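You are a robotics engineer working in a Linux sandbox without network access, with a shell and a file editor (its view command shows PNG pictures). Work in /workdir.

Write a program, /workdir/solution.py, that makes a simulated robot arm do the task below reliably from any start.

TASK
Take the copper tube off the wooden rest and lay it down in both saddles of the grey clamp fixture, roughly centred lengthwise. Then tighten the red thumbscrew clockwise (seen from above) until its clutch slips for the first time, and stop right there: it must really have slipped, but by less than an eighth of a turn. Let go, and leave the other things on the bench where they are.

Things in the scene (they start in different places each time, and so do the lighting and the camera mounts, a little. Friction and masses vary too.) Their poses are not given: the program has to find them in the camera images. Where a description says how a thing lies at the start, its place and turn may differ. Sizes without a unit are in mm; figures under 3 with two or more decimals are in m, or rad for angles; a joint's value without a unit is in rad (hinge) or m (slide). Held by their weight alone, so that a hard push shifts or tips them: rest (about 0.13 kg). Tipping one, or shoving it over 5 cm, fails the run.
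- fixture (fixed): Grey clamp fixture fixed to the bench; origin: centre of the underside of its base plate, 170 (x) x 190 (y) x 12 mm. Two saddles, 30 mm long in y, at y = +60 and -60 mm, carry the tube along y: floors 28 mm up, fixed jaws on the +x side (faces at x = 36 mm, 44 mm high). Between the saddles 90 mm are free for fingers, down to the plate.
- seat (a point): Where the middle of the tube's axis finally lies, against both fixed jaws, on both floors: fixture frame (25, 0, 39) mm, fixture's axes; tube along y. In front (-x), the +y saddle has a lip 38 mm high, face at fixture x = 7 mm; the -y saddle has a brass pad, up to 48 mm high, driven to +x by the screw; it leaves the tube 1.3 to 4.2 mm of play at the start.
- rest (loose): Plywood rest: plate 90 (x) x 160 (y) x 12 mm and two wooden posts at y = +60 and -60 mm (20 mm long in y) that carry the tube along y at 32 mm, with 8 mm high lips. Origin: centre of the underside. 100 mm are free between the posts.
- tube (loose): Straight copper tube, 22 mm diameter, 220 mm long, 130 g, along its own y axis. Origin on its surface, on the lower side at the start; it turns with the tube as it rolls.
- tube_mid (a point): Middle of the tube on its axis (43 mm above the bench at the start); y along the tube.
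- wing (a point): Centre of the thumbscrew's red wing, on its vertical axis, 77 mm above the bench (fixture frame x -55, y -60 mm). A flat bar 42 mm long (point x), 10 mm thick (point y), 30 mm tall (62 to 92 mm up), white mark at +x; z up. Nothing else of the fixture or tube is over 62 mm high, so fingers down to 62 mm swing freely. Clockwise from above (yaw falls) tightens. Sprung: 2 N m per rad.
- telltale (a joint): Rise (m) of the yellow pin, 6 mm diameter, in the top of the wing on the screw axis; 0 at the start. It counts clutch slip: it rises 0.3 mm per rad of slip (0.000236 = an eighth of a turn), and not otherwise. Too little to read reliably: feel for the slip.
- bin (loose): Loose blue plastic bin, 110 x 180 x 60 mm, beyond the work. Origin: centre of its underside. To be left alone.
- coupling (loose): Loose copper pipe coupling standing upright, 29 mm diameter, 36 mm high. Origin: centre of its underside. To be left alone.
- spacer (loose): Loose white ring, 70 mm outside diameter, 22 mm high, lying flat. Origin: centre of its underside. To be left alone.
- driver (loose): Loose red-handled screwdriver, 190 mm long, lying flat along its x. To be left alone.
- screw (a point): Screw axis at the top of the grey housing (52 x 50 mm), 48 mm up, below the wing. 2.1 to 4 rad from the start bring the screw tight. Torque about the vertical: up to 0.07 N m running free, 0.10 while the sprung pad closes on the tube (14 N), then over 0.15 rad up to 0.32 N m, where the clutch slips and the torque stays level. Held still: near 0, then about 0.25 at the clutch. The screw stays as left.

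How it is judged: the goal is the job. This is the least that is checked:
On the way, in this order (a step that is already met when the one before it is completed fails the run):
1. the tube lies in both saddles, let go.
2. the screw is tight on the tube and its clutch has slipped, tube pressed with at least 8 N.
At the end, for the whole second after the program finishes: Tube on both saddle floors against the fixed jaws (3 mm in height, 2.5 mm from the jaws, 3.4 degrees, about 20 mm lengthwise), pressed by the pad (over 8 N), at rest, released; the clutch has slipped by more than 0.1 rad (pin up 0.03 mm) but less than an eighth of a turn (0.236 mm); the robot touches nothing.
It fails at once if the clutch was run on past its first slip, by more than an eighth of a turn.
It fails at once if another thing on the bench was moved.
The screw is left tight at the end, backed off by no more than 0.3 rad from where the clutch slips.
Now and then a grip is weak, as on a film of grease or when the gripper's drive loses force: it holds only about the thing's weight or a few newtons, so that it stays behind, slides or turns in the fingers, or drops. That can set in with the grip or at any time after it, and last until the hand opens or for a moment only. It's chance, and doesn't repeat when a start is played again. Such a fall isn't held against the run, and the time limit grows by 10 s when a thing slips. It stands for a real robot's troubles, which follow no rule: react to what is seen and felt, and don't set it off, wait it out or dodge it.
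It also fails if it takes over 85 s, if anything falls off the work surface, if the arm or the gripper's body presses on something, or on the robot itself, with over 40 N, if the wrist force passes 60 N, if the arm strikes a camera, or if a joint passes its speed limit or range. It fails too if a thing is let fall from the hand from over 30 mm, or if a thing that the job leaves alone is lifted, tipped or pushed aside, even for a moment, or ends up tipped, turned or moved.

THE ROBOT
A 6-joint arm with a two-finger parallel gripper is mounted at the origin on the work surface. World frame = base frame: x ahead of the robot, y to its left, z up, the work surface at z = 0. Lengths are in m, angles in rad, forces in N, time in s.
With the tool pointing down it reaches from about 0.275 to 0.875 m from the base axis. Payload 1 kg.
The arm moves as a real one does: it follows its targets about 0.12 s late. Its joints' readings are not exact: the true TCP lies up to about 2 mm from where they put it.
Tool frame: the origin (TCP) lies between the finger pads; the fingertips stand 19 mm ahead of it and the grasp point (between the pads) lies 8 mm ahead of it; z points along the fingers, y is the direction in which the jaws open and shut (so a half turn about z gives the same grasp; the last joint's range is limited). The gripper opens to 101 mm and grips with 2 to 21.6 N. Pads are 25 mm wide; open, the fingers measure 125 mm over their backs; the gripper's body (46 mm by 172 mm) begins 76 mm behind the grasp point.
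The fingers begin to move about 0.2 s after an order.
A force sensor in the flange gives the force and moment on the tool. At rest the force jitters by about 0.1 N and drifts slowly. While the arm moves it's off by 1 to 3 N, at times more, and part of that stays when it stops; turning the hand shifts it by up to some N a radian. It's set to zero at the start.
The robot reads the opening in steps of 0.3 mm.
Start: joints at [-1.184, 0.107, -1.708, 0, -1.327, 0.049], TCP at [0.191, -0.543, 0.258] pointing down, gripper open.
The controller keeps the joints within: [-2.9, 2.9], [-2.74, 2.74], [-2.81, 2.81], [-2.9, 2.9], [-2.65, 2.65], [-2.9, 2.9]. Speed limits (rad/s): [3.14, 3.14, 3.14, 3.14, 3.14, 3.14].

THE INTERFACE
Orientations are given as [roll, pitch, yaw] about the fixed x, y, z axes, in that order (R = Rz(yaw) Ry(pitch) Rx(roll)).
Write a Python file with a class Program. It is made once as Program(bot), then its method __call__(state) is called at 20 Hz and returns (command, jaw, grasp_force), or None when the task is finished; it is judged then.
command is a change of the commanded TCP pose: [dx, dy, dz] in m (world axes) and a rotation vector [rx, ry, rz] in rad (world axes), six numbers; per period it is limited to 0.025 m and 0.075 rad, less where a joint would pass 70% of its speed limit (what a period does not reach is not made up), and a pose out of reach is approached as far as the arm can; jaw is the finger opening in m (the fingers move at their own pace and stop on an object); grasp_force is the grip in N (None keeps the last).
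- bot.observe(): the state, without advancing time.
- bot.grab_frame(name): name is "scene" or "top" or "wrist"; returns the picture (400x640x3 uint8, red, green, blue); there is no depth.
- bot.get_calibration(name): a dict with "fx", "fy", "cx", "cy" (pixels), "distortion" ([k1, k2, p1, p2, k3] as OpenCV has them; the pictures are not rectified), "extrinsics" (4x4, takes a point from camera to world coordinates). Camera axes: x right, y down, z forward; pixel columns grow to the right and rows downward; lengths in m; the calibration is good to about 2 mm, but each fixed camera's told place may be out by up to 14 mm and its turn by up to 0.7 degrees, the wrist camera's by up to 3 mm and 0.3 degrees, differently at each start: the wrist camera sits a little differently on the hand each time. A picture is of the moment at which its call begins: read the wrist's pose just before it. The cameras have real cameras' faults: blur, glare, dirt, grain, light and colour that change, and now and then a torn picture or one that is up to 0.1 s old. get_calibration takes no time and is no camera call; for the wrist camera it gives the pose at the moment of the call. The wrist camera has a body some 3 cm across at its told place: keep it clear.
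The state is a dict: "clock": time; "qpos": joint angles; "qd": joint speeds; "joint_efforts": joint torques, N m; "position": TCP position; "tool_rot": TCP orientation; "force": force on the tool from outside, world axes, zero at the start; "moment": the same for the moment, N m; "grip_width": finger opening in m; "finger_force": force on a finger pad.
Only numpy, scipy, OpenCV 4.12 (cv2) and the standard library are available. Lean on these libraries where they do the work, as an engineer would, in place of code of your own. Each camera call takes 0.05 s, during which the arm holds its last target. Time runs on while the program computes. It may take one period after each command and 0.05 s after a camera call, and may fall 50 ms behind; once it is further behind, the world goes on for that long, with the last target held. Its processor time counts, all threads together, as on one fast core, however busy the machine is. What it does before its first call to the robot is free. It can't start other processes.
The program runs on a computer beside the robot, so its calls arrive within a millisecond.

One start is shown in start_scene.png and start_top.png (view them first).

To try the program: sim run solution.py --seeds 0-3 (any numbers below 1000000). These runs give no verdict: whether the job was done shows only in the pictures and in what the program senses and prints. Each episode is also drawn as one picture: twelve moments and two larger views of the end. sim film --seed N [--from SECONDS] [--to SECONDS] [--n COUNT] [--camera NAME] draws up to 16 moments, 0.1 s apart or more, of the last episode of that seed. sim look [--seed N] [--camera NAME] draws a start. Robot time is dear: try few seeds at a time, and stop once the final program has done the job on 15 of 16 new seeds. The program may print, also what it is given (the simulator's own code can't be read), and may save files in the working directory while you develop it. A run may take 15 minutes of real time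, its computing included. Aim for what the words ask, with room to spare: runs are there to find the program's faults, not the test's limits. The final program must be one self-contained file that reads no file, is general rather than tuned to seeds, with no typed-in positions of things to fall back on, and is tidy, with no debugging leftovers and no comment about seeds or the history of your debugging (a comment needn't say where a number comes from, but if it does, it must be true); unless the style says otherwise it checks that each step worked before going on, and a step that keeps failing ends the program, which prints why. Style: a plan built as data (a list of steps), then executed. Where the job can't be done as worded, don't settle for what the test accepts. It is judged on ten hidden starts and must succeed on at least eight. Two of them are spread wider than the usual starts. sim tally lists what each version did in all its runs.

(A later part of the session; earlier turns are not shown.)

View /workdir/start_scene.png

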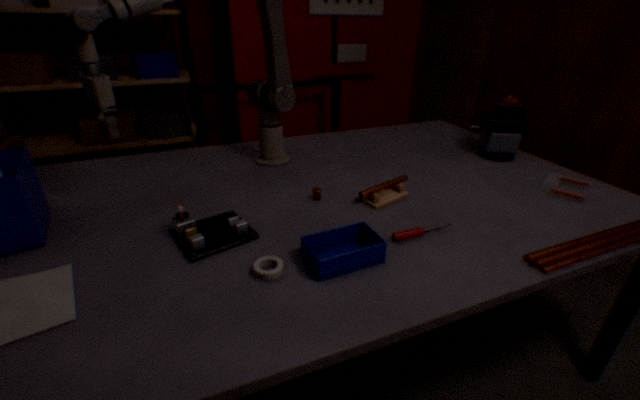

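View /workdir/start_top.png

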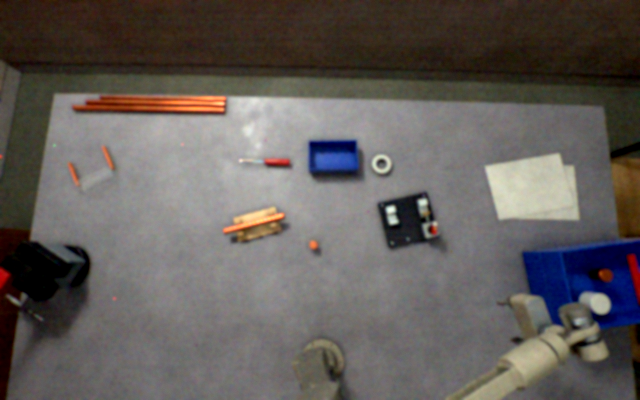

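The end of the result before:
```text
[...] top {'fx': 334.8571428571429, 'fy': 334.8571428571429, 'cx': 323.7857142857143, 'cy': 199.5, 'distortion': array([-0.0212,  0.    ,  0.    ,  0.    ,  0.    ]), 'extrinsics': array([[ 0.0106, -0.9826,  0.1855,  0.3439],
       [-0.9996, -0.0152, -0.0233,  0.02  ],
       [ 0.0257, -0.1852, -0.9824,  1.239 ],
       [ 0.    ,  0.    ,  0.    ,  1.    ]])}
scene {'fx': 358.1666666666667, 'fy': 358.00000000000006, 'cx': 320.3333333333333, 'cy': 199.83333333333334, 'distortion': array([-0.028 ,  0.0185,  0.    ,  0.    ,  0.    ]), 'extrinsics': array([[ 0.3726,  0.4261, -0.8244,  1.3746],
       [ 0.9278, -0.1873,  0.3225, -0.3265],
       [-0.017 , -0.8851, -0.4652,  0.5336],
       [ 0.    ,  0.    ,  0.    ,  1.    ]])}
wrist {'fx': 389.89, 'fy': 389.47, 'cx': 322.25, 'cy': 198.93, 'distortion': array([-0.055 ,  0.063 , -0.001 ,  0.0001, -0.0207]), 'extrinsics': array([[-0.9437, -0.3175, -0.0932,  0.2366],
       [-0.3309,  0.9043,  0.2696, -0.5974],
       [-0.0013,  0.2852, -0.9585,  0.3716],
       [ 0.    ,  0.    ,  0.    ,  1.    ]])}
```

```bash
cd /workdir; cat > v.py <<'E'
import pickle,glob,numpy as np,cv2
from scipy.spatial.transform import Rotation as R
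def proj(c,P):
    T=np.linalg.inv(c['extrinsics']);K=np.array([[c['fx'],0,c['cx']],[0,c['fy'],c['cy']],[0,0,1]])
    return cv2.projectPoints(P.reshape(-1,3),cv2.Rodrigues(T[:3,:3])[0],T[:3,3],K,np.array(c['distortion']))[0].reshape(P.shape[:-1]+(2,))
o=[]
for f in sorted(glob.glob('d/p0*')):
    d=pickle.load(open(f,'rb'));c,im=d['top'];im=np.median(im,0).astype(np.uint8)
    X,Y=np.meshgrid(np.arange(.85,.2,-.002),np.arange(.5,-.5,-.002),indexing='ij')
    uv=proj(c,np.dstack([X,Y,X*0+.02])).astype(np.float32)
    o.append(cv2.remap(im,uv[...,0],uv[...,1],1))
cv2.imwrite('m.png',np.vstack([np.hstack(o[i:i+3]) for i in range(0,12,3)])[...,::-1])
st=d['st'];T=np.eye(4);T[:3,:3]=R.from_euler('xyz',st['tool_rot']).as_matrix();T[:3,3]=st['position']
print((np.linalg.inv(T)@d['wrist'][0]['extrinsics']).round(4))
E
python3 v.py
```

View /workdir/m.png

```text
[[ 2.000e-04 -9.649e-01 -2.626e-01  7.010e-02]
 [ 1.000e+00  2.000e-04  0.000e+00 -2.510e-02]
 [ 0.000e+00 -2.626e-01  9.649e-01 -1.289e-01]
 [ 0.000e+00  0.000e+00  0.000e+00  1.000e+00]]
```

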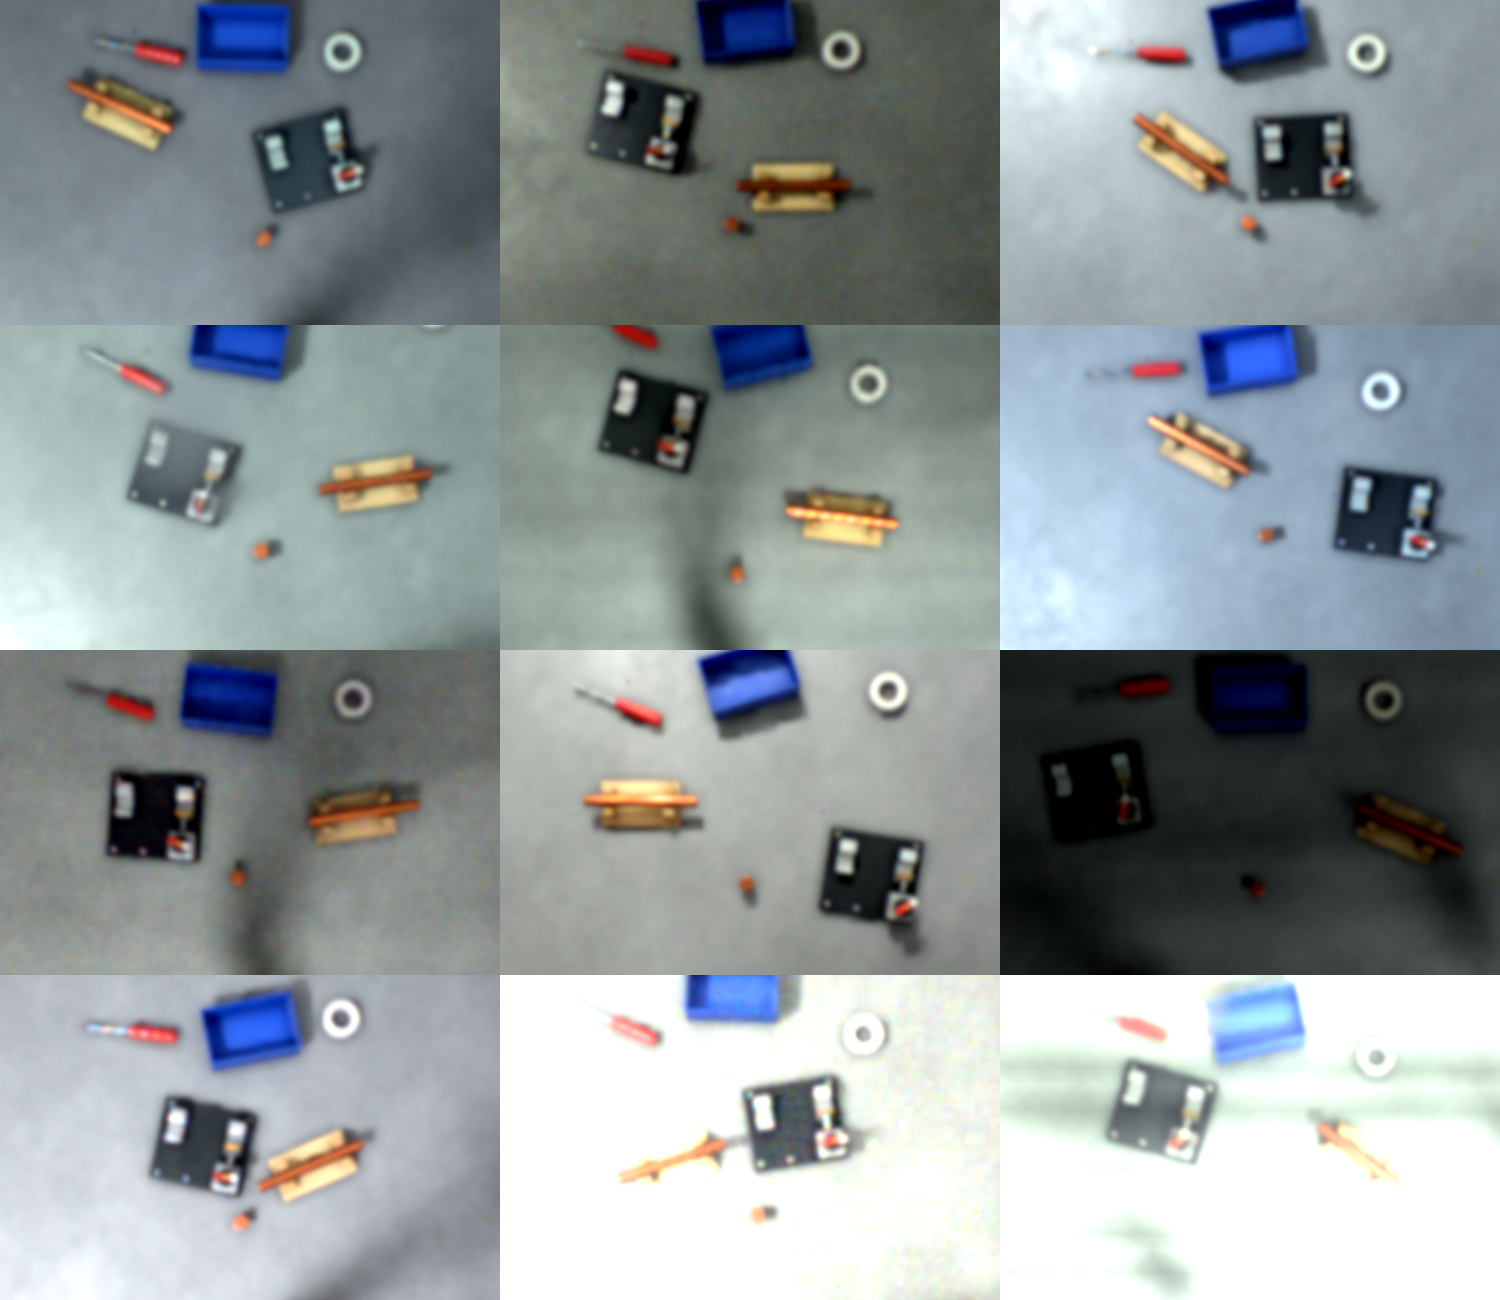

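```bash
cd /workdir; cat > coarse.py <<'E'
import numpy as np, cv2
from scipy.spatial.transform import Rotation
class Shot:
    def __init__(self, image, cal):
        self.image = image
        self.K = np.array([[cal["fx"], 0, cal["cx"]], [0, cal["fy"], cal["cy"]], [0, 0, 1]])
        self.dist = np.asarray(cal["distortion"], float)
        self.pose = np.array(cal["extrinsics"], float)
    def project(self, points):
        c = (points - self.pose[:3, 3]) @ self.pose[:3, :3]
        x, y = c[..., 0] / c[..., 2], c[..., 1] / c[..., 2]
        k1, k2, p1, p2, k3 = self.dist
        r2 = np.minimum(x * x + y * y, 1.5)
        s = 1 + r2 * (k1 + r2 * (k2 + r2 * k3))
        u = x * s + 2 * p1 * x * y + p2 * (r2 + 2 * x * x)
        v = y * s + 2 * p2 * x * y + p1 * (r2 + 2 * y * y)
        return np.stack([u * self.K[0, 0] + self.K[0, 2], v * self.K[1, 1] + self.K[1, 2]], -1)
    def sample(self, points):
        uv = self.project(points).astype(np.float32)
        return cv2.remap(self.image, uv[..., 0], uv[..., 1], cv2.INTER_LINEAR, borderMode=cv2.BORDER_REPLICATE).astype(np.float32)
def grid(x0,x1,y0,y1,step,z):
    X,Y=np.meshgrid(np.arange(x0,x1,step),np.arange(y0,y1,step),indexing='ij')
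    return np.dstack([X,Y,X*0+z])
def template(rects,yaw,step,half):
    a=np.arange(-half,half+1)*step
    X,Y=np.meshgrid(a,a,indexing='ij')
    x=X*np.cos(yaw)+Y*np.sin(yaw);y=-X*np.sin(yaw)+Y*np.cos(yaw)
    t=np.zeros(X.shape,np.float32)
    for x0,x1,y0,y1,v in rects:
        w=np.clip(np.minimum(x-x0,x1-x)/step+.5,0,1)*np.clip(np.minimum(y-y0,y1-y)/step+.5,0,1)
        t+=(w*(v-t)).astype(np.float32)
    return t
FIX=[(-.085,.085,-.095,.095,-1),(.0,.048,.045,.075,.4),(.0,.048,-.075,-.045,.4),(-.081,-.029,-.085,-.035,.1)]
def fixture(s):
    step=.005;half=26
    G=grid(.1,.95,-.65,.65,step,.02)
    g=np.log(s.sample(G).mean(2)+8)
    best=[]
    for yaw in np.radians(np.arange(-180,180,7.5)):
        r=cv2.matchTemplate(g,template(FIX,yaw,step,half),cv2.TM_CCOEFF_NORMED)
        _,v,_,l=cv2.minMaxLoc(r);best.append((v,*G[l[1]+half,l[0]+half,:2],yaw))
    best.sort(reverse=True)
    return best[0],[b for b in best if abs(b[3]-best[0][3])>.5][0]
def tube(s):
    step=.005;half=28
    G=grid(.1,.95,-.65,.65,step,.04)
    c=s.sample(G)+8
    g=np.log(c[...,0]/c[...,1])
    best=[]
    for yaw in np.radians(np.arange(-90,90,5)):
        t=template([(-.011,.011,-.11,.11,1)],yaw,step,half)
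        r=cv2.matchTemplate(g,t,cv2.TM_CCOEFF_NORMED)
        _,v,_,l=cv2.minMaxLoc(r);best.append((v,*G[l[1]+half,l[0]+half,:2],yaw))
    best.sort(reverse=True)
    return best[0],([b for b in best if np.hypot(b[1]-best[0][1],b[2]-best[0][2])>.1]+[[0]])[0]
if __name__=='__main__':
    import pickle,glob,time
    np.set_printoptions(precision=3,suppress=True)
    for f in sorted(glob.glob('d/p0*')):
        d=pickle.load(open(f,'rb'));c,im=d['top'];s=Shot(np.median(im,0).astype(np.uint8),c)
        t=time.time();print(*map(np.array,fixture(s)+tube(s)),round(time.time()-t,2))
E
python3 coarse.py
```

```text
[ 0.777  0.535 -0.115  0.262] [0.609 0.8   0.    3.011] [ 0.51   0.635  0.26  -0.436] [ 0.442  0.675  0.37  -0.262] 0.11
[ 0.616  0.59   0.19  -1.833] [0.56  0.815 0.015 1.702] [ 0.863  0.475 -0.085  0.   ] [ 0.63   0.74   0.25  -0.175] 0.11
[ 0.806  0.54  -0.105  0.   ] [ 0.68   0.535 -0.105 -3.142] [ 0.856  0.55   0.14  -0.611] [ 0.607  0.74   0.23  -0.087] 0.12
[ 0.78   0.56   0.135 -0.262] [0.611 0.555 0.13  2.88 ] [ 0.852  0.535 -0.245  0.175] [ 0.616  0.76   0.26  -0.436] 0.11
[ 0.813  0.66   0.195 -0.262] [0.633 0.66  0.195 2.88 ] [ 0.696  0.47  -0.185 -0.175] [ 0.587  0.805  0.195 -0.524] 0.11
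[ 0.854  0.475 -0.275 -0.131] [ 0.641  0.475 -0.27   3.011] [ 0.609  0.585  0.065 -0.524] [0.567 0.755 0.24  0.   ] 0.11
[0.855 0.52  0.19  0.   ] [0.676 0.775 0.035 2.88 ] [ 0.817  0.525 -0.225  0.175] [ 0.63   0.745  0.275 -0.349] 0.11
[ 0.813  0.4   -0.245 -0.131] [ 0.64   0.395 -0.24   2.88 ] [0.717 0.54  0.215 0.   ] [ 0.598  0.735  0.26  -0.436] 0.11
[0.782 0.575 0.31  0.262] [ 0.607  0.565  0.305 -2.88 ] [ 0.872  0.49  -0.31  -0.436] [0.621 0.775 0.155 0.087] 0.11
[ 0.848  0.51   0.095 -0.262] [0.642 0.515 0.095 3.011] [ 0.851  0.47  -0.12   0.436] [ 0.587  0.735  0.23  -0.175] 0.11
[ 0.849  0.555 -0.09   0.131] [ 0.666  0.555 -0.09  -3.011] [ 1.     0.28   0.175 -0.698] [0.751 0.475 0.155 0.262] 0.11
[ 0.85   0.58   0.18  -0.262] [ 0.672  0.57   0.195 -0.785] [ 0.589  0.74   0.22  -0.349] [ 0.558  0.485 -0.22  -0.611] 0.11
```

```bash
cd /workdir; (sed '/^if __name__/,$d' coarse.py | sed 's/np.arange(-180,180,7.5)/np.arange(-45,45,7.5)/; s/G=grid(.1,.95,-.65,.65,step,.04)/G=grid(.2,.82,-.55,.55,step,.04)/; s/g=np.log(c\[...,0\]\/c\[...,1\])/g=np.log(c[...,0]\/c[...,2])/; s/>.5\]\[0\]/>.2][0]/'; cat <<'E'
import pickle,time
def down(y): return Rotation.from_euler('xyz',[np.pi,0,y])
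class Program:
    def __init__(s,bot): s.bot=bot; s.g=s.run(); s.log=[]; s.d={'views':[]}
    def __call__(s,st):
        s.st=st
        try: c=next(s.g)
        except StopIteration:
            s.d['log']=s.log
            pickle.dump(s.d,open('d/p1_%d.pkl'%time.time_ns(),'wb')); return None
        s.log.append((st,c))
        return c,.101,None
    def move(s,p,yaw):
        p0=s.st['position'];R0=Rotation.from_euler('xyz',s.st['tool_rot']);y0=s.st['tool_rot'][2]
        dp=np.array(p)-p0;dy=yaw-y0
        tilt=(down(y0)*R0.inv()).as_rotvec()
        n=int(max(np.linalg.norm(dp)/.35,abs(dy)/1.4,.3)*1.5*20)+1
        u=np.linspace(0,1,n+1);u=3*u*u-2*u**3
        for k,du in enumerate(np.diff(u)):
            yield np.r_[dp*du,np.array([0,0,dy*du])+(tilt if k==0 else 0)]
        for _ in range(12): yield np.zeros(6)
        print(np.round(s.st['position']-p,4),np.round(s.st['tool_rot']-[np.pi,0,yaw],4),s.st['force'].round(2),s.st['moment'].round(3),s.st['qpos'].round(2))
    def view(s,xy,yaw,z,tag):
        R=down(yaw).as_matrix()
        off=R@np.array([.07-.272*(z+.129-.03)+.03,-.025,0])
        yield from s.move([xy[0]-off[0],xy[1]-off[1],z],yaw)
        c=s.bot.get_calibration('wrist');s.d['views'].append((tag,c,[s.bot.grab_frame('wrist') for _ in range(3)],s.bot.observe()))
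    def run(s):
        b=s.bot
        for n in ['top','scene']: s.d[n]=(b.get_calibration(n),[b.grab_frame(n) for _ in range(3)])
        sh=Shot(np.median(s.d['top'][1],0).astype(np.uint8),s.d['top'][0])
        f=fixture(sh)[0];t=tube(sh)[0];s.d['f']=f;s.d['t']=t
        for _ in range(5): yield np.zeros(6)
        yield from s.view(f[1:3],f[3]-np.pi/2,.17,'f')
        yield from s.view(f[1:3],f[3],.17,'f')
        yield from s.view(f[1:3],f[3]+np.pi/2,.17,'f')
        yield from s.view(t[1:3],t[3]+np.pi/2,.17,'t')
        yield from s.view(t[1:3],t[3],.17,'t')
E
) > probe1.py; sim run probe1.py --seeds 2,3,8,11 || sim run probe1.py --seeds 2-3
cat > v1.py <<'E'
import pickle,glob,numpy as np,cv2
fs=sorted(glob.glob('d/p1*'))
for k in range(0,len(fs),2):
  rows=[]
  for f in fs[k:k+2]:
    d=pickle.load(open(f,'rb'));v=[x[2][1] for x in d['views']]+[d['scene'][1][0]]
    rows+=[np.hstack(v[:3]),np.hstack(v[3:])]
  cv2.imwrite('m%d.png'%k,np.vstack(rows)[...,::-1])
E
python3 v1.py
```

```text
seed 2: ran (15.9 s)
  peaks (forces smoothed over 0.04 s; joint_speed as a share of its limit): {'wrist_N': 1.6, 'joint_speed': 0.45}
  printed:
    [ 0.0017 -0.0064  0.0139] [-0.0014 -0.0248  0.0005] [-0.59 -0.49  0.08] [ 0.046 -0.011  0.019] [ 0.44  0.33 -1.59 -0.02 -1.24  2.28]
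    [0.0001 0.0002 0.    ] [-6.283e+00 -2.000e-04  3.000e-04] [-0.26  1.6   0.23] [-0.     0.004 -0.008] [ 0.38  0.26 -1.7   0.   -1.18  0.64]
    [-0.0001 -0.0001 -0.0006] [-6.2828e+00  5.0000e-04 -1.0000e-04] [-2.6   1.94  0.03] [ 0.003 -0.026  0.007] [ 0.33  0.36 -1.58 -0.   -1.2  -0.98]
    [ 0.0001 -0.0001  0.0006] [-0.0008 -0.0001  0.    ] [-2.08  1.93  0.23] [ 0.002 -0.032  0.024] [-0.17  0.03 -1.96  0.   -1.15 -1.74]
    [-0.      0.0001 -0.    ] [-6.283e+00 -4.000e-04  0.000e+00] [ 0.27  2.09 -0.27] [-0.005  0.002 -0.001] [-0.18 -0.1  -2.08  0.   -1.16 -0.18]
seed 3: ran (14.2 s)
  peaks (forces smoothed over 0.04 s; joint_speed as a share of its limit): {'wrist_N': 1.6, 'joint_speed': 0.46}
  printed:
    [ 0.0016 -0.0063  0.0137] [-0.0015 -0.0248  0.0004] [-0.24 -0.56 -0.63] [ 0.031 -0.006  0.001] [-0.09  0.04 -1.92 -0.03 -1.18  1.49]
    [ 0.0001  0.0001 -0.0001] [-6.2831e+00  2.0000e-04  4.0000e-04] [-1.34  0.35 -0.29] [0.022 0.014 0.003] [-0.19  0.07 -1.92  0.   -1.16 -0.2 ]
    [-0.0002  0.     -0.0004] [-6.2824e+00 -4.0000e-04 -1.0000e-04] [-2.61 -1.92 -0.74] [-0.009  0.032  0.018] [-0.18  0.19 -1.79  0.   -1.17 -1.75]
    [ 0.0001 -0.      0.0005] [-0.0008  0.0001 -0.0001] [-2.37 -1.17 -0.29] [-0.001  0.027  0.009] [ 0.23  0.15 -1.83 -0.   -1.16 -0.72]
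    [ 0.0001 -0.     -0.    ] [-6.2832e+00  1.0000e-04  0.0000e+00] [-0.69 -0.28 -0.38] [ 0.034  0.007 -0.007] [ 0.31  0.07 -1.91  0.   -1.16  0.92]
seed 8: ran (17.55 s)
  peaks (forces smoothed over 0.04 s; joint_speed as a share of its limit): {'wrist_N': 1.6, 'joint_speed': 0.46}
  printed:
    [ 0.0017 -0.0064  0.0139] [-0.0014 -0.0248  0.0005] [0.02 0.66 0.28] [ 0.046 -0.008  0.013] [ 0.59  0.3  -1.62 -0.02 -1.23  1.91]
    [ 0.      0.0002 -0.0001] [-6.2832e+00 -0.0000e+00  3.0000e-04] [6.81 1.38 0.19] [ 0.026 -0.002 -0.061] [ 0.51  0.28 -1.67  0.   -1.19  0.25]
    [-0.0001 -0.0001 -0.0002] [-6.2829e+00  0.0000e+00 -1.0000e-04] [6.05 8.72 0.15] [ 0.021 -0.002  0.052] [ 0.49  0.4  -1.53  0.   -1.22 -1.34]
    [0.0002 0.0003 0.0002] [-0.0002 -0.0001  0.0005] [ 8.05  5.82 -0.25] [ 0.024 -0.003 -0.015] [-0.56  0.26 -1.7   0.   -1.18 -1.7 ]
    [-0.0001 -0.0004  0.0002] [-0.0001 -0.0002 -0.0005] [ 4.41 -0.2  -0.11] [ 0.023 -0.002 -0.064] [-0.57  0.14 -1.84 -0.   -1.16 -0.14]
seed 11: ran (16.15 s)
  peaks (forces smoothed over 0.04 s; joint_speed as a share of its limit): {'wrist_N': 1.6, 'joint_speed': 0.45}
  printed:
    [ 0.0017 -0.0064  0.0138] [-0.0015 -0.0248  0.0005] [-0.62  0.44  0.32] [ 0.03  -0.006 -0.011] [ 0.41  0.23 -1.71 -0.02 -1.22  2.24]
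    [0.0001 0.0002 0.    ] [-6.283e+00 -2.000e-04  3.000e-04] [1.66 1.31 0.28] [ 0.012 -0.008  0.007] [ 0.34  0.17 -1.81  0.   -1.16  0.6 ]
    [-0.0002 -0.0001 -0.0005] [-6.2828e+00  5.0000e-04 -1.0000e-04] [1.38 2.99 0.29] [ 0.008  0.001 -0.007] [ 0.29  0.27 -1.69 -0.   -1.18 -1.02]
    [0.0001 0.0001 0.0004] [-0.0005 -0.0002  0.0002] [1.84 2.62 0.26] [ 0.01   0.007 -0.019] [-0.42  0.13 -1.85  0.   -1.16 -1.38]
    [ 0.0001 -0.0001  0.0002] [-6.283e+00 -3.000e-04 -3.000e-04] [1.33 0.4  0.41] [ 0.017 -0.003  0.   ] [-0.4   0.01 -1.98  0.   -1.15  0.22]
seed 2 drawn, picture: /workdir/pics/film_16_2.png
seed 3 drawn, picture: /workdir/pics/film_16_3.png
seed 8 drawn, picture: /workdir/pics/film_16_8.png
seed 11 drawn, picture: /workdir/pics/film_16_11.png
4 run
```

View /workdir/m0.png

View /workdir/m2.png

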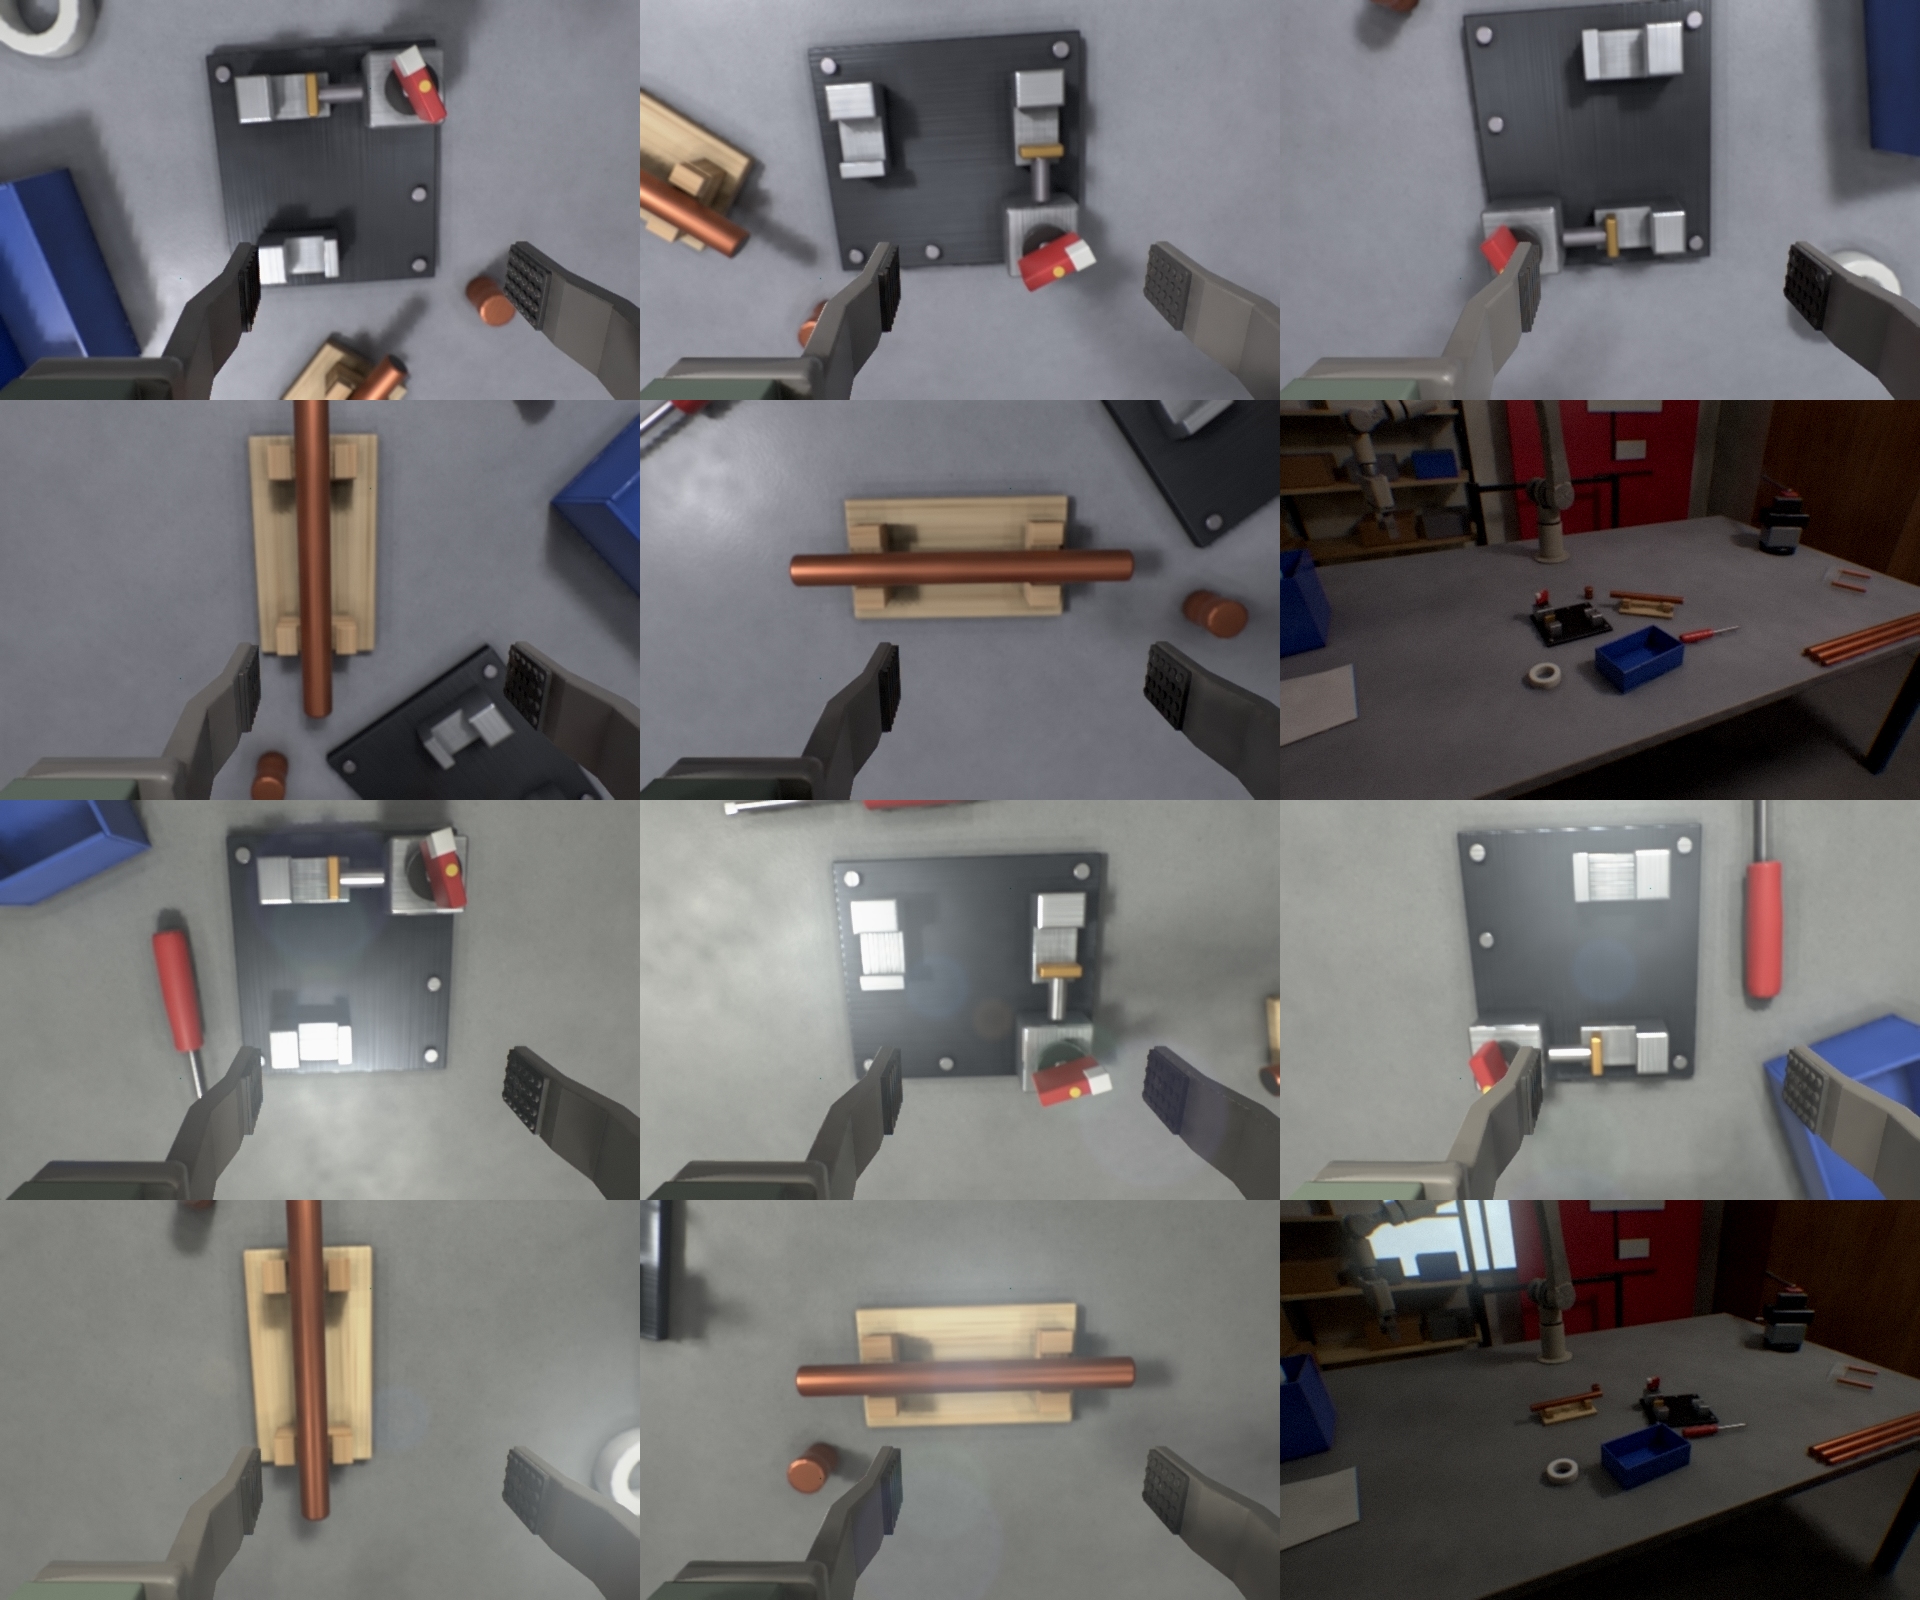

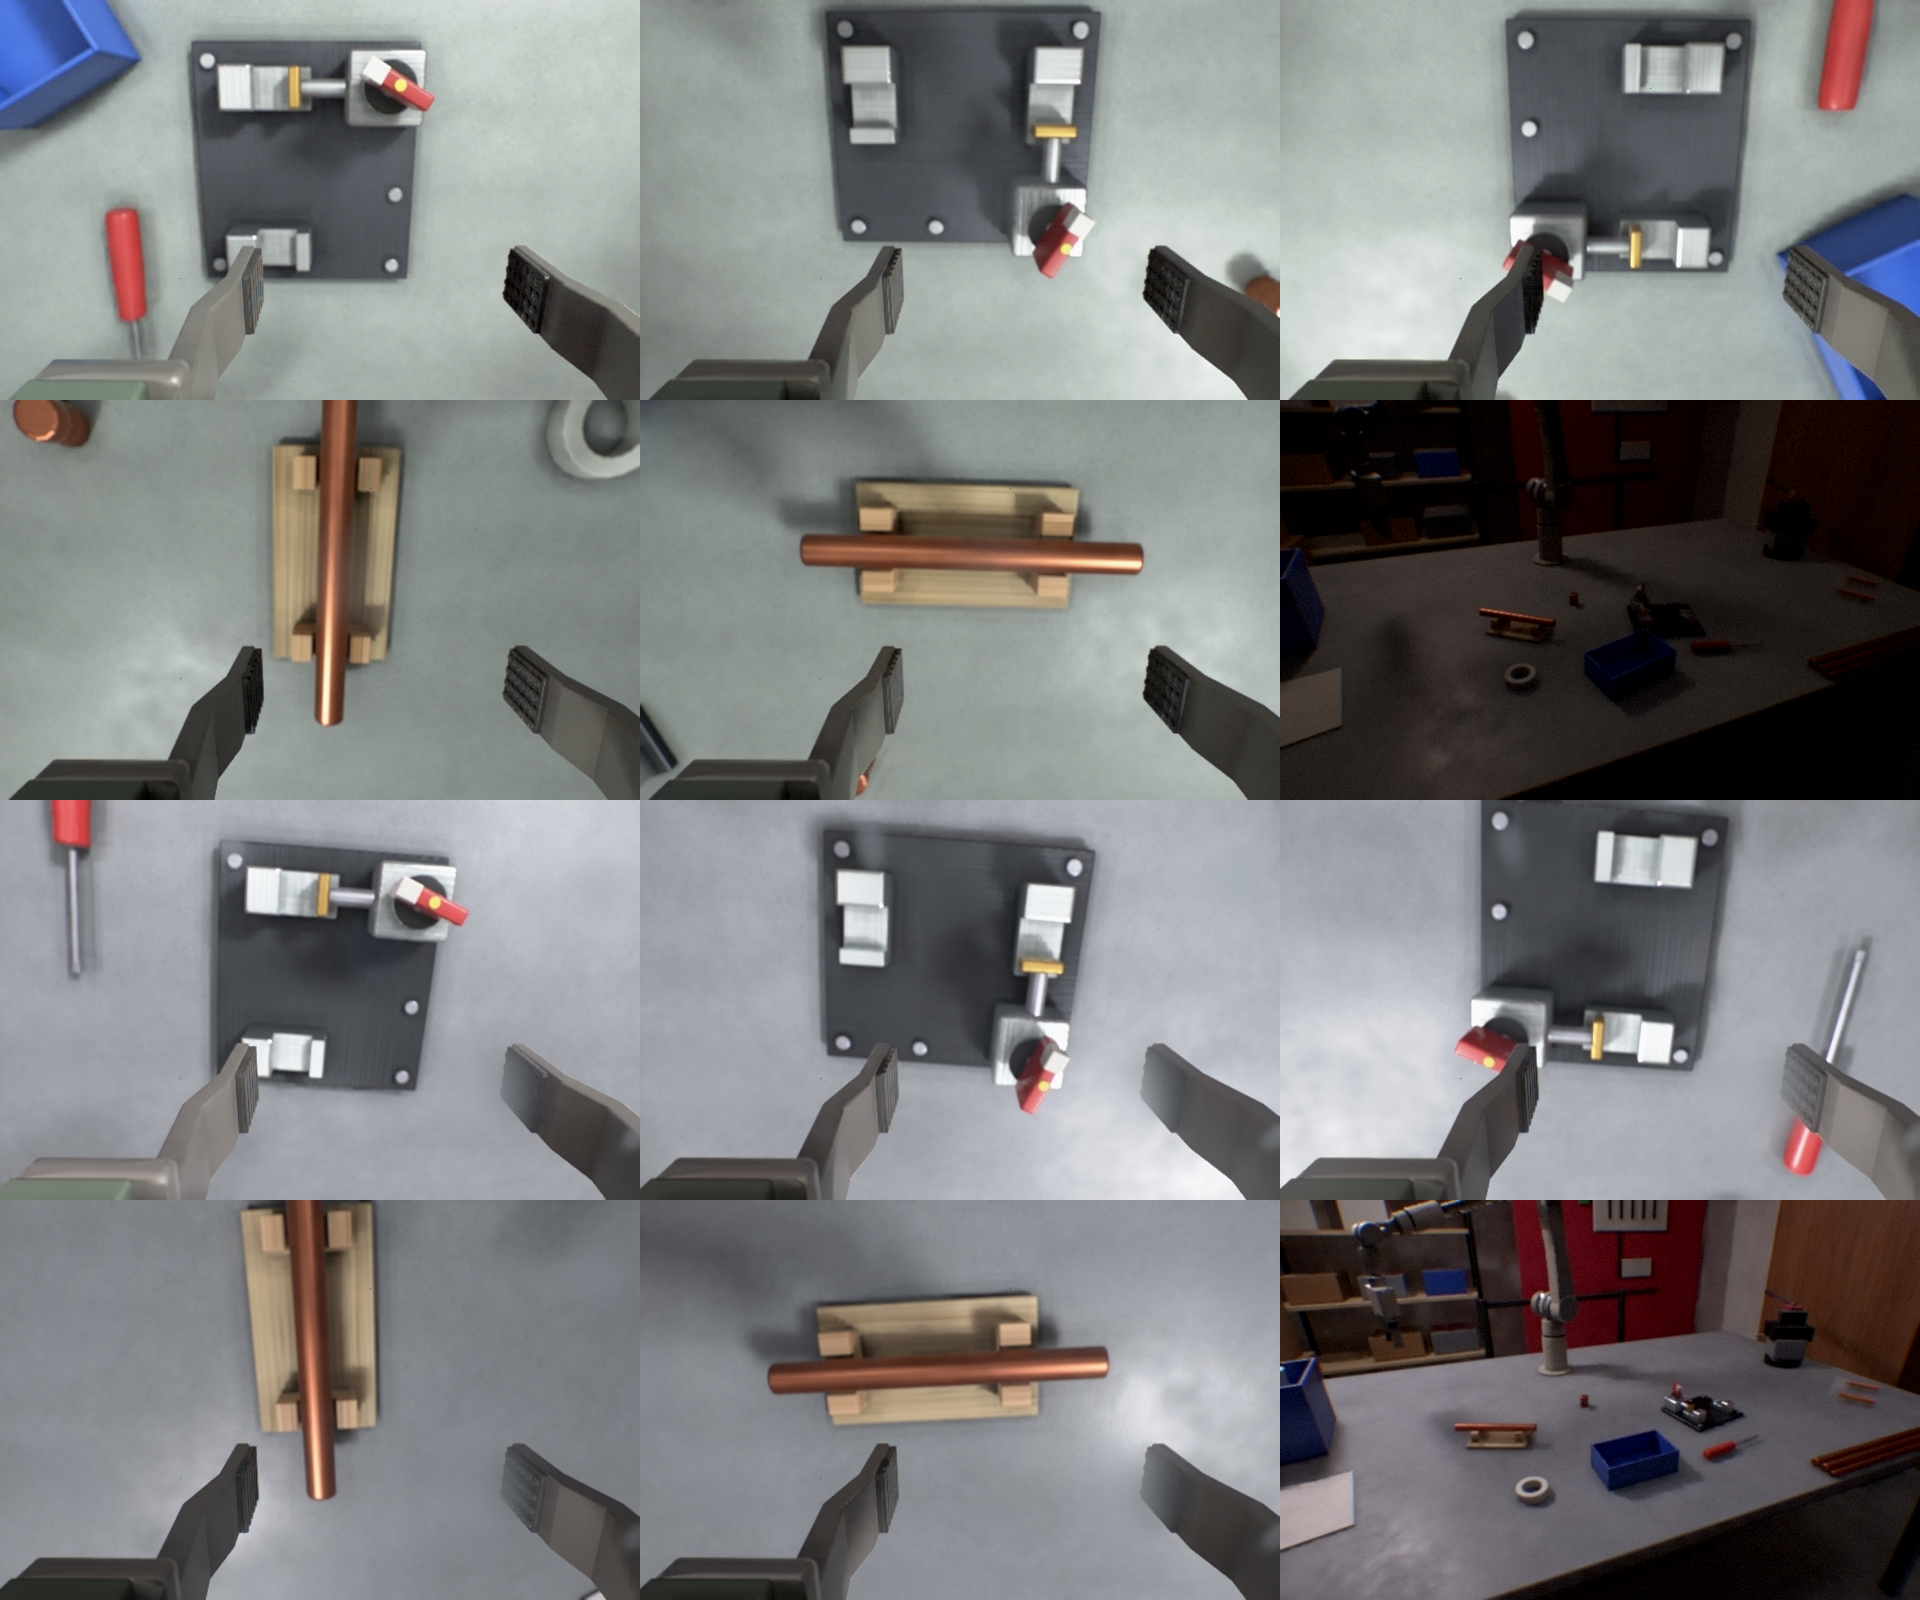

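```bash
cd /workdir; python3 -c "import matplotlib; print(matplotlib.__version__)"; cat > plot.py <<'E'
import numpy as np,cv2
def panel(t,ys,title,W=900,H=220):
    im=np.full((H,W,3),255,np.uint8);ys=np.array(ys,float).reshape(len(t),-1);t=np.array(t,float)
    lo,hi=ys.min(),ys.max()+1e-9
    X=lambda t_:(60+(t_-t.min())/(np.ptp(t)+1e-9)*(W-70));Y=lambda y:(H-20-(y-lo)/(hi-lo)*(H-35))
    for v in np.linspace(lo,hi,6): cv2.line(im,(60,int(Y(v))),(W,int(Y(v))),(225,)*3);cv2.putText(im,'%.3f'%v,(0,int(Y(v))+4),0,.4,(0,0,0))
    for v in np.linspace(t.min(),t.max(),11): cv2.line(im,(int(X(v)),0),(int(X(v)),H-20),(225,)*3);cv2.putText(im,'%.2f'%v,(int(X(v))-20,H-4),0,.4,(0,0,0))
    for y,c in zip(ys.T,[(0,0,255),(0,160,0),(255,0,0),(0,0,0)]): cv2.polylines(im,[np.c_[X(t),Y(y)].astype(np.int32)],False,c,1,16)
    cv2.putText(im,title,(70,12),0,.5,(0,0,0));return im
E
cat > v2.py <<'E'
import pickle,glob,numpy as np,cv2
from plot import *
cols=[]
for f in sorted(glob.glob('d/p1*'))[1:3]:
    L=pickle.load(open(f,'rb'))['log'];g=lambda k:np.array([s[k] for s,c in L]);t=g('clock')
    C=np.cumsum([c[:3] for s,c in L],0)+[.191,-.543,.258]
    cols.append(np.vstack([panel(t,g('force'),'F'),panel(t,g('moment'),'M'),panel(t,g('qpos')[:,5],'q6'),panel(t,g('joint_efforts')[:,5],'eff6'),panel(t,np.clip(g('position')-C,-.02,.02),'err')]))
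cv2.imwrite('m.png',np.hstack(cols))
print(np.c_[t,g('position')][:12].round(4))
E
python3 v2.py
```

View /workdir/m.png

```text
[[ 0.      0.1889 -0.5366  0.2444]
 [ 0.35    0.1888 -0.5364  0.2441]
 [ 0.4     0.189  -0.5367  0.2446]
 [ 0.45    0.189  -0.5366  0.2445]
 [ 0.5     0.1888 -0.5364  0.2439]
 [ 0.55    0.1888 -0.5363  0.2438]
 [ 0.6     0.1889 -0.5365  0.2443]
 [ 0.65    0.1892 -0.538   0.2444]
 [ 0.7     0.1886 -0.5369  0.2452]
 [ 0.75    0.1894 -0.5359  0.2477]
 [ 0.8     0.1913 -0.5368  0.2508]
 [ 0.85    0.1925 -0.5349  0.2529]]
Traceback (most recent call last):
  File "<string>", line 1, in <module>
    import matplotlib; print(matplotlib.__version__)
    ^^^^^^^^^^^^^^^^^
ModuleNotFoundError: No module named 'matplotlib'
```

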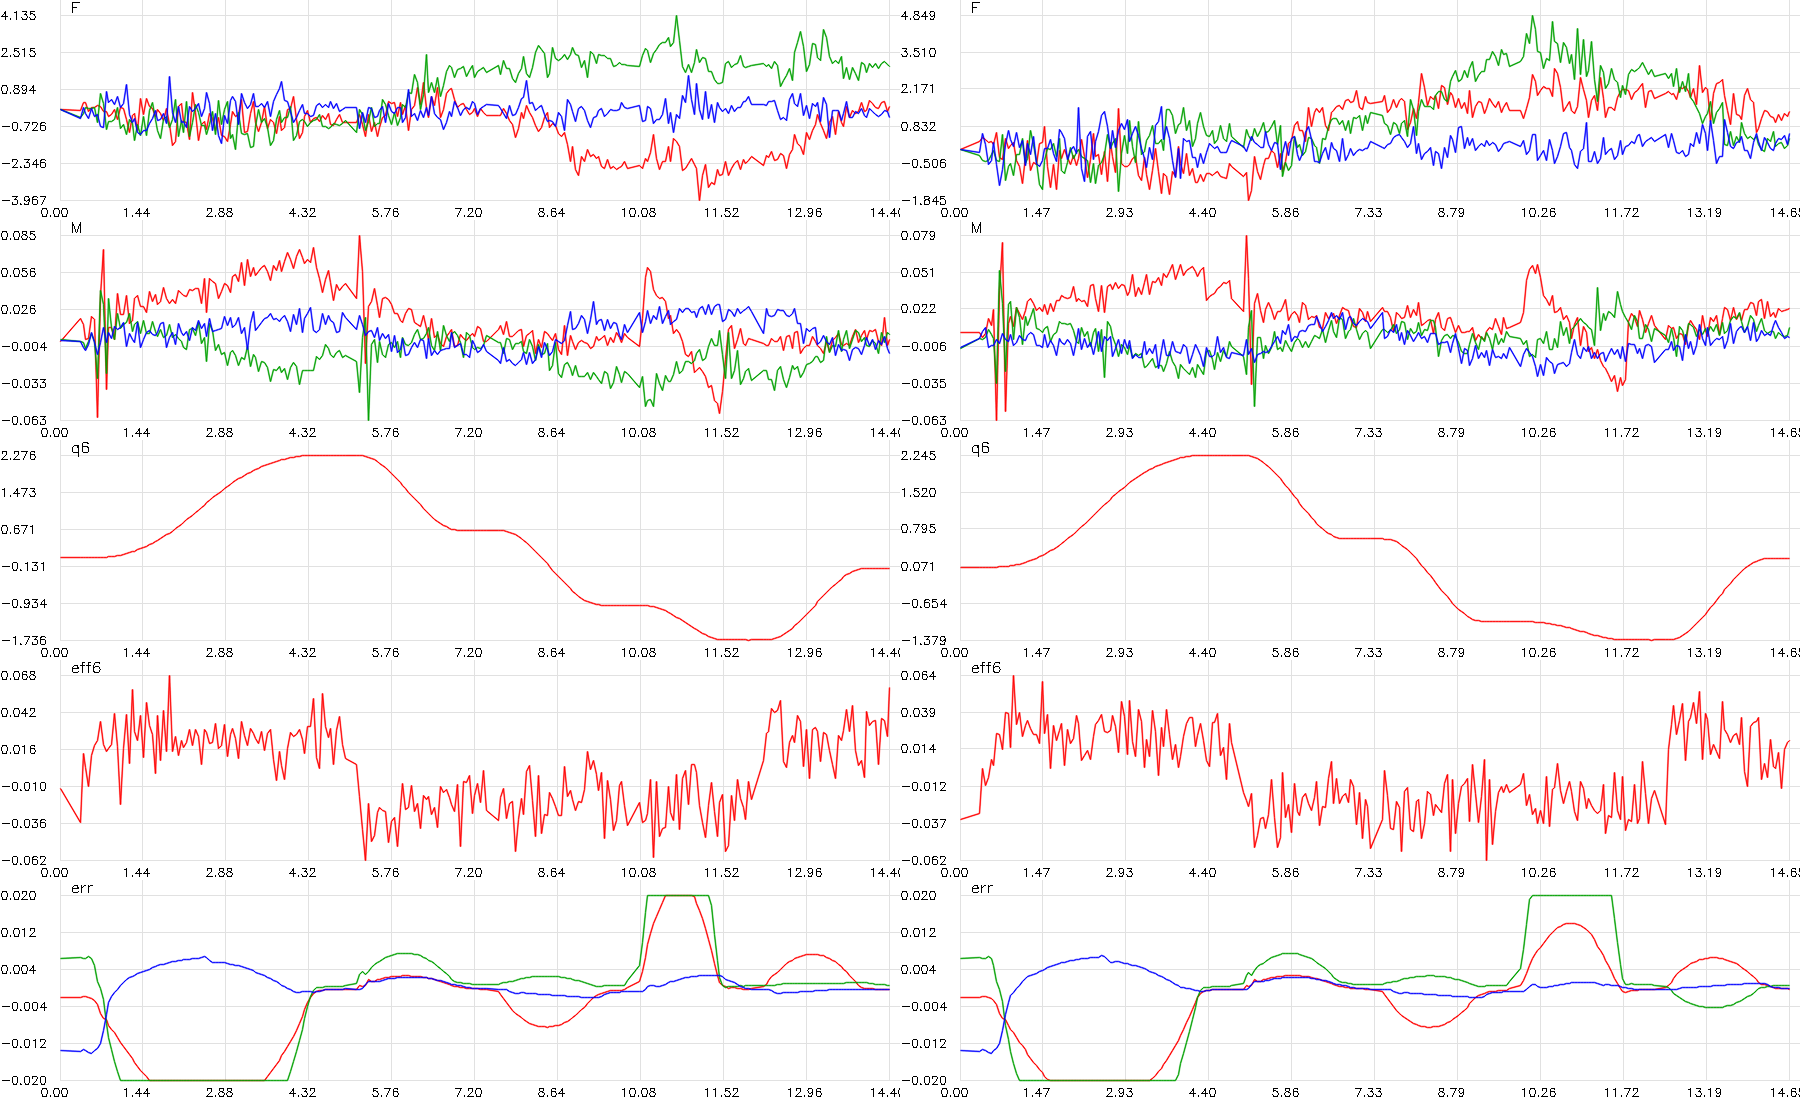

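```bash
cd /workdir; cat > v3.py <<'E'
import pickle,glob,numpy as np,cv2
from coarse import *
from scipy.optimize import least_squares
from scipy import ndimage
# bundle: bolts + pin, free bolt coordinates, tied by plate edges later
def Rz(a): return Rotation.from_euler('z',a).as_matrix()
def edges(s,P,N,r):
    p=s.project(P);n=s.project(P+N*1e-3)-p;n/=np.linalg.norm(n,axis=1)[:,None]
    k=np.arange(-r,r+.1,.25);uv=(p[:,None]+n[:,None]*k[:,None]).astype(np.float32)
    g=cv2.remap(cv2.GaussianBlur(s.image.astype(np.float32).mean(2),(0,0),.8),uv[...,0],uv[...,1],1)
    d=np.abs(ndimage.gaussian_filter1d(g,3,axis=1,order=1));i=d.argmax(1)
    return p+n*k[i][:,None],n,(p[:,1]<238)&(p[:,1]>5)
def rect(x0,x1,y0,y1,z,st=.004):
    P=[];N=[]
    for x in np.arange(x0+.002,x1-.001,st): P+=[(x,y0,z),(x,y1,z)];N+=[(0,-1,0),(0,1,0)]
    for y in np.arange(y0+.002,y1-.001,st): P+=[(x0,y,z),(x1,y,z)];N+=[(-1,0,0),(1,0,0)]
    return np.array(P),np.array(N,float)
P,N=rect(-.085,.085,-.095,.095,.012)
out=[]
for f in sorted(glob.glob('d/p1*'))[::2]:
    d=pickle.load(open(f,'rb'));row=[]
    for tag,c,ims,st in d['views'][:3]:
        s=Shot(ims[1],c);x=np.r_[d['f'][1:],0]
        W=lambda x,P:P@Rz(x[2]).T+[x[0],x[1],x[3]]
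        for r in (30,20,12,6,3):
            q,n,ok=edges(s,W(x,P),N@Rz(x[2]).T,r)
            x=least_squares(lambda x:((s.project(W(x,P))-q)*n).sum(1)[ok],x,loss='cauchy',f_scale=r/4,x_scale=[1e-3,1e-3,.01,1e-3]).x
        print(x.round(4))
        G=grid(-.1,.1,-.1,.1,1/3000,0)[::-1,::-1]
        o=[]
        for z in (.015,.044):
            im=s.sample(W(x,G+[0,0,z])).astype(np.uint8)
            for k in range(0,600,30): im[k,::3]=(0,255,0);im[::3,k]=(0,255,0)
            o.append(im)
        row.append(np.vstack(o))
    out.append(np.hstack(row))
cv2.imwrite('m.png',out[1][...,::-1])
E
python3 v3.py
```

View /workdir/m.png

```text
[ 0.5357 -0.1013  0.0547  0.0073]
[ 0.5366 -0.1034  0.0632 -0.0071]
[ 0.5289 -0.0347  0.0621  0.0043]
[ 0.598   0.1802 -0.2649  0.0036]
[ 0.6066  0.1832 -0.3004 -0.0243]
[ 0.6097  0.2186 -0.2733  0.0037]
```

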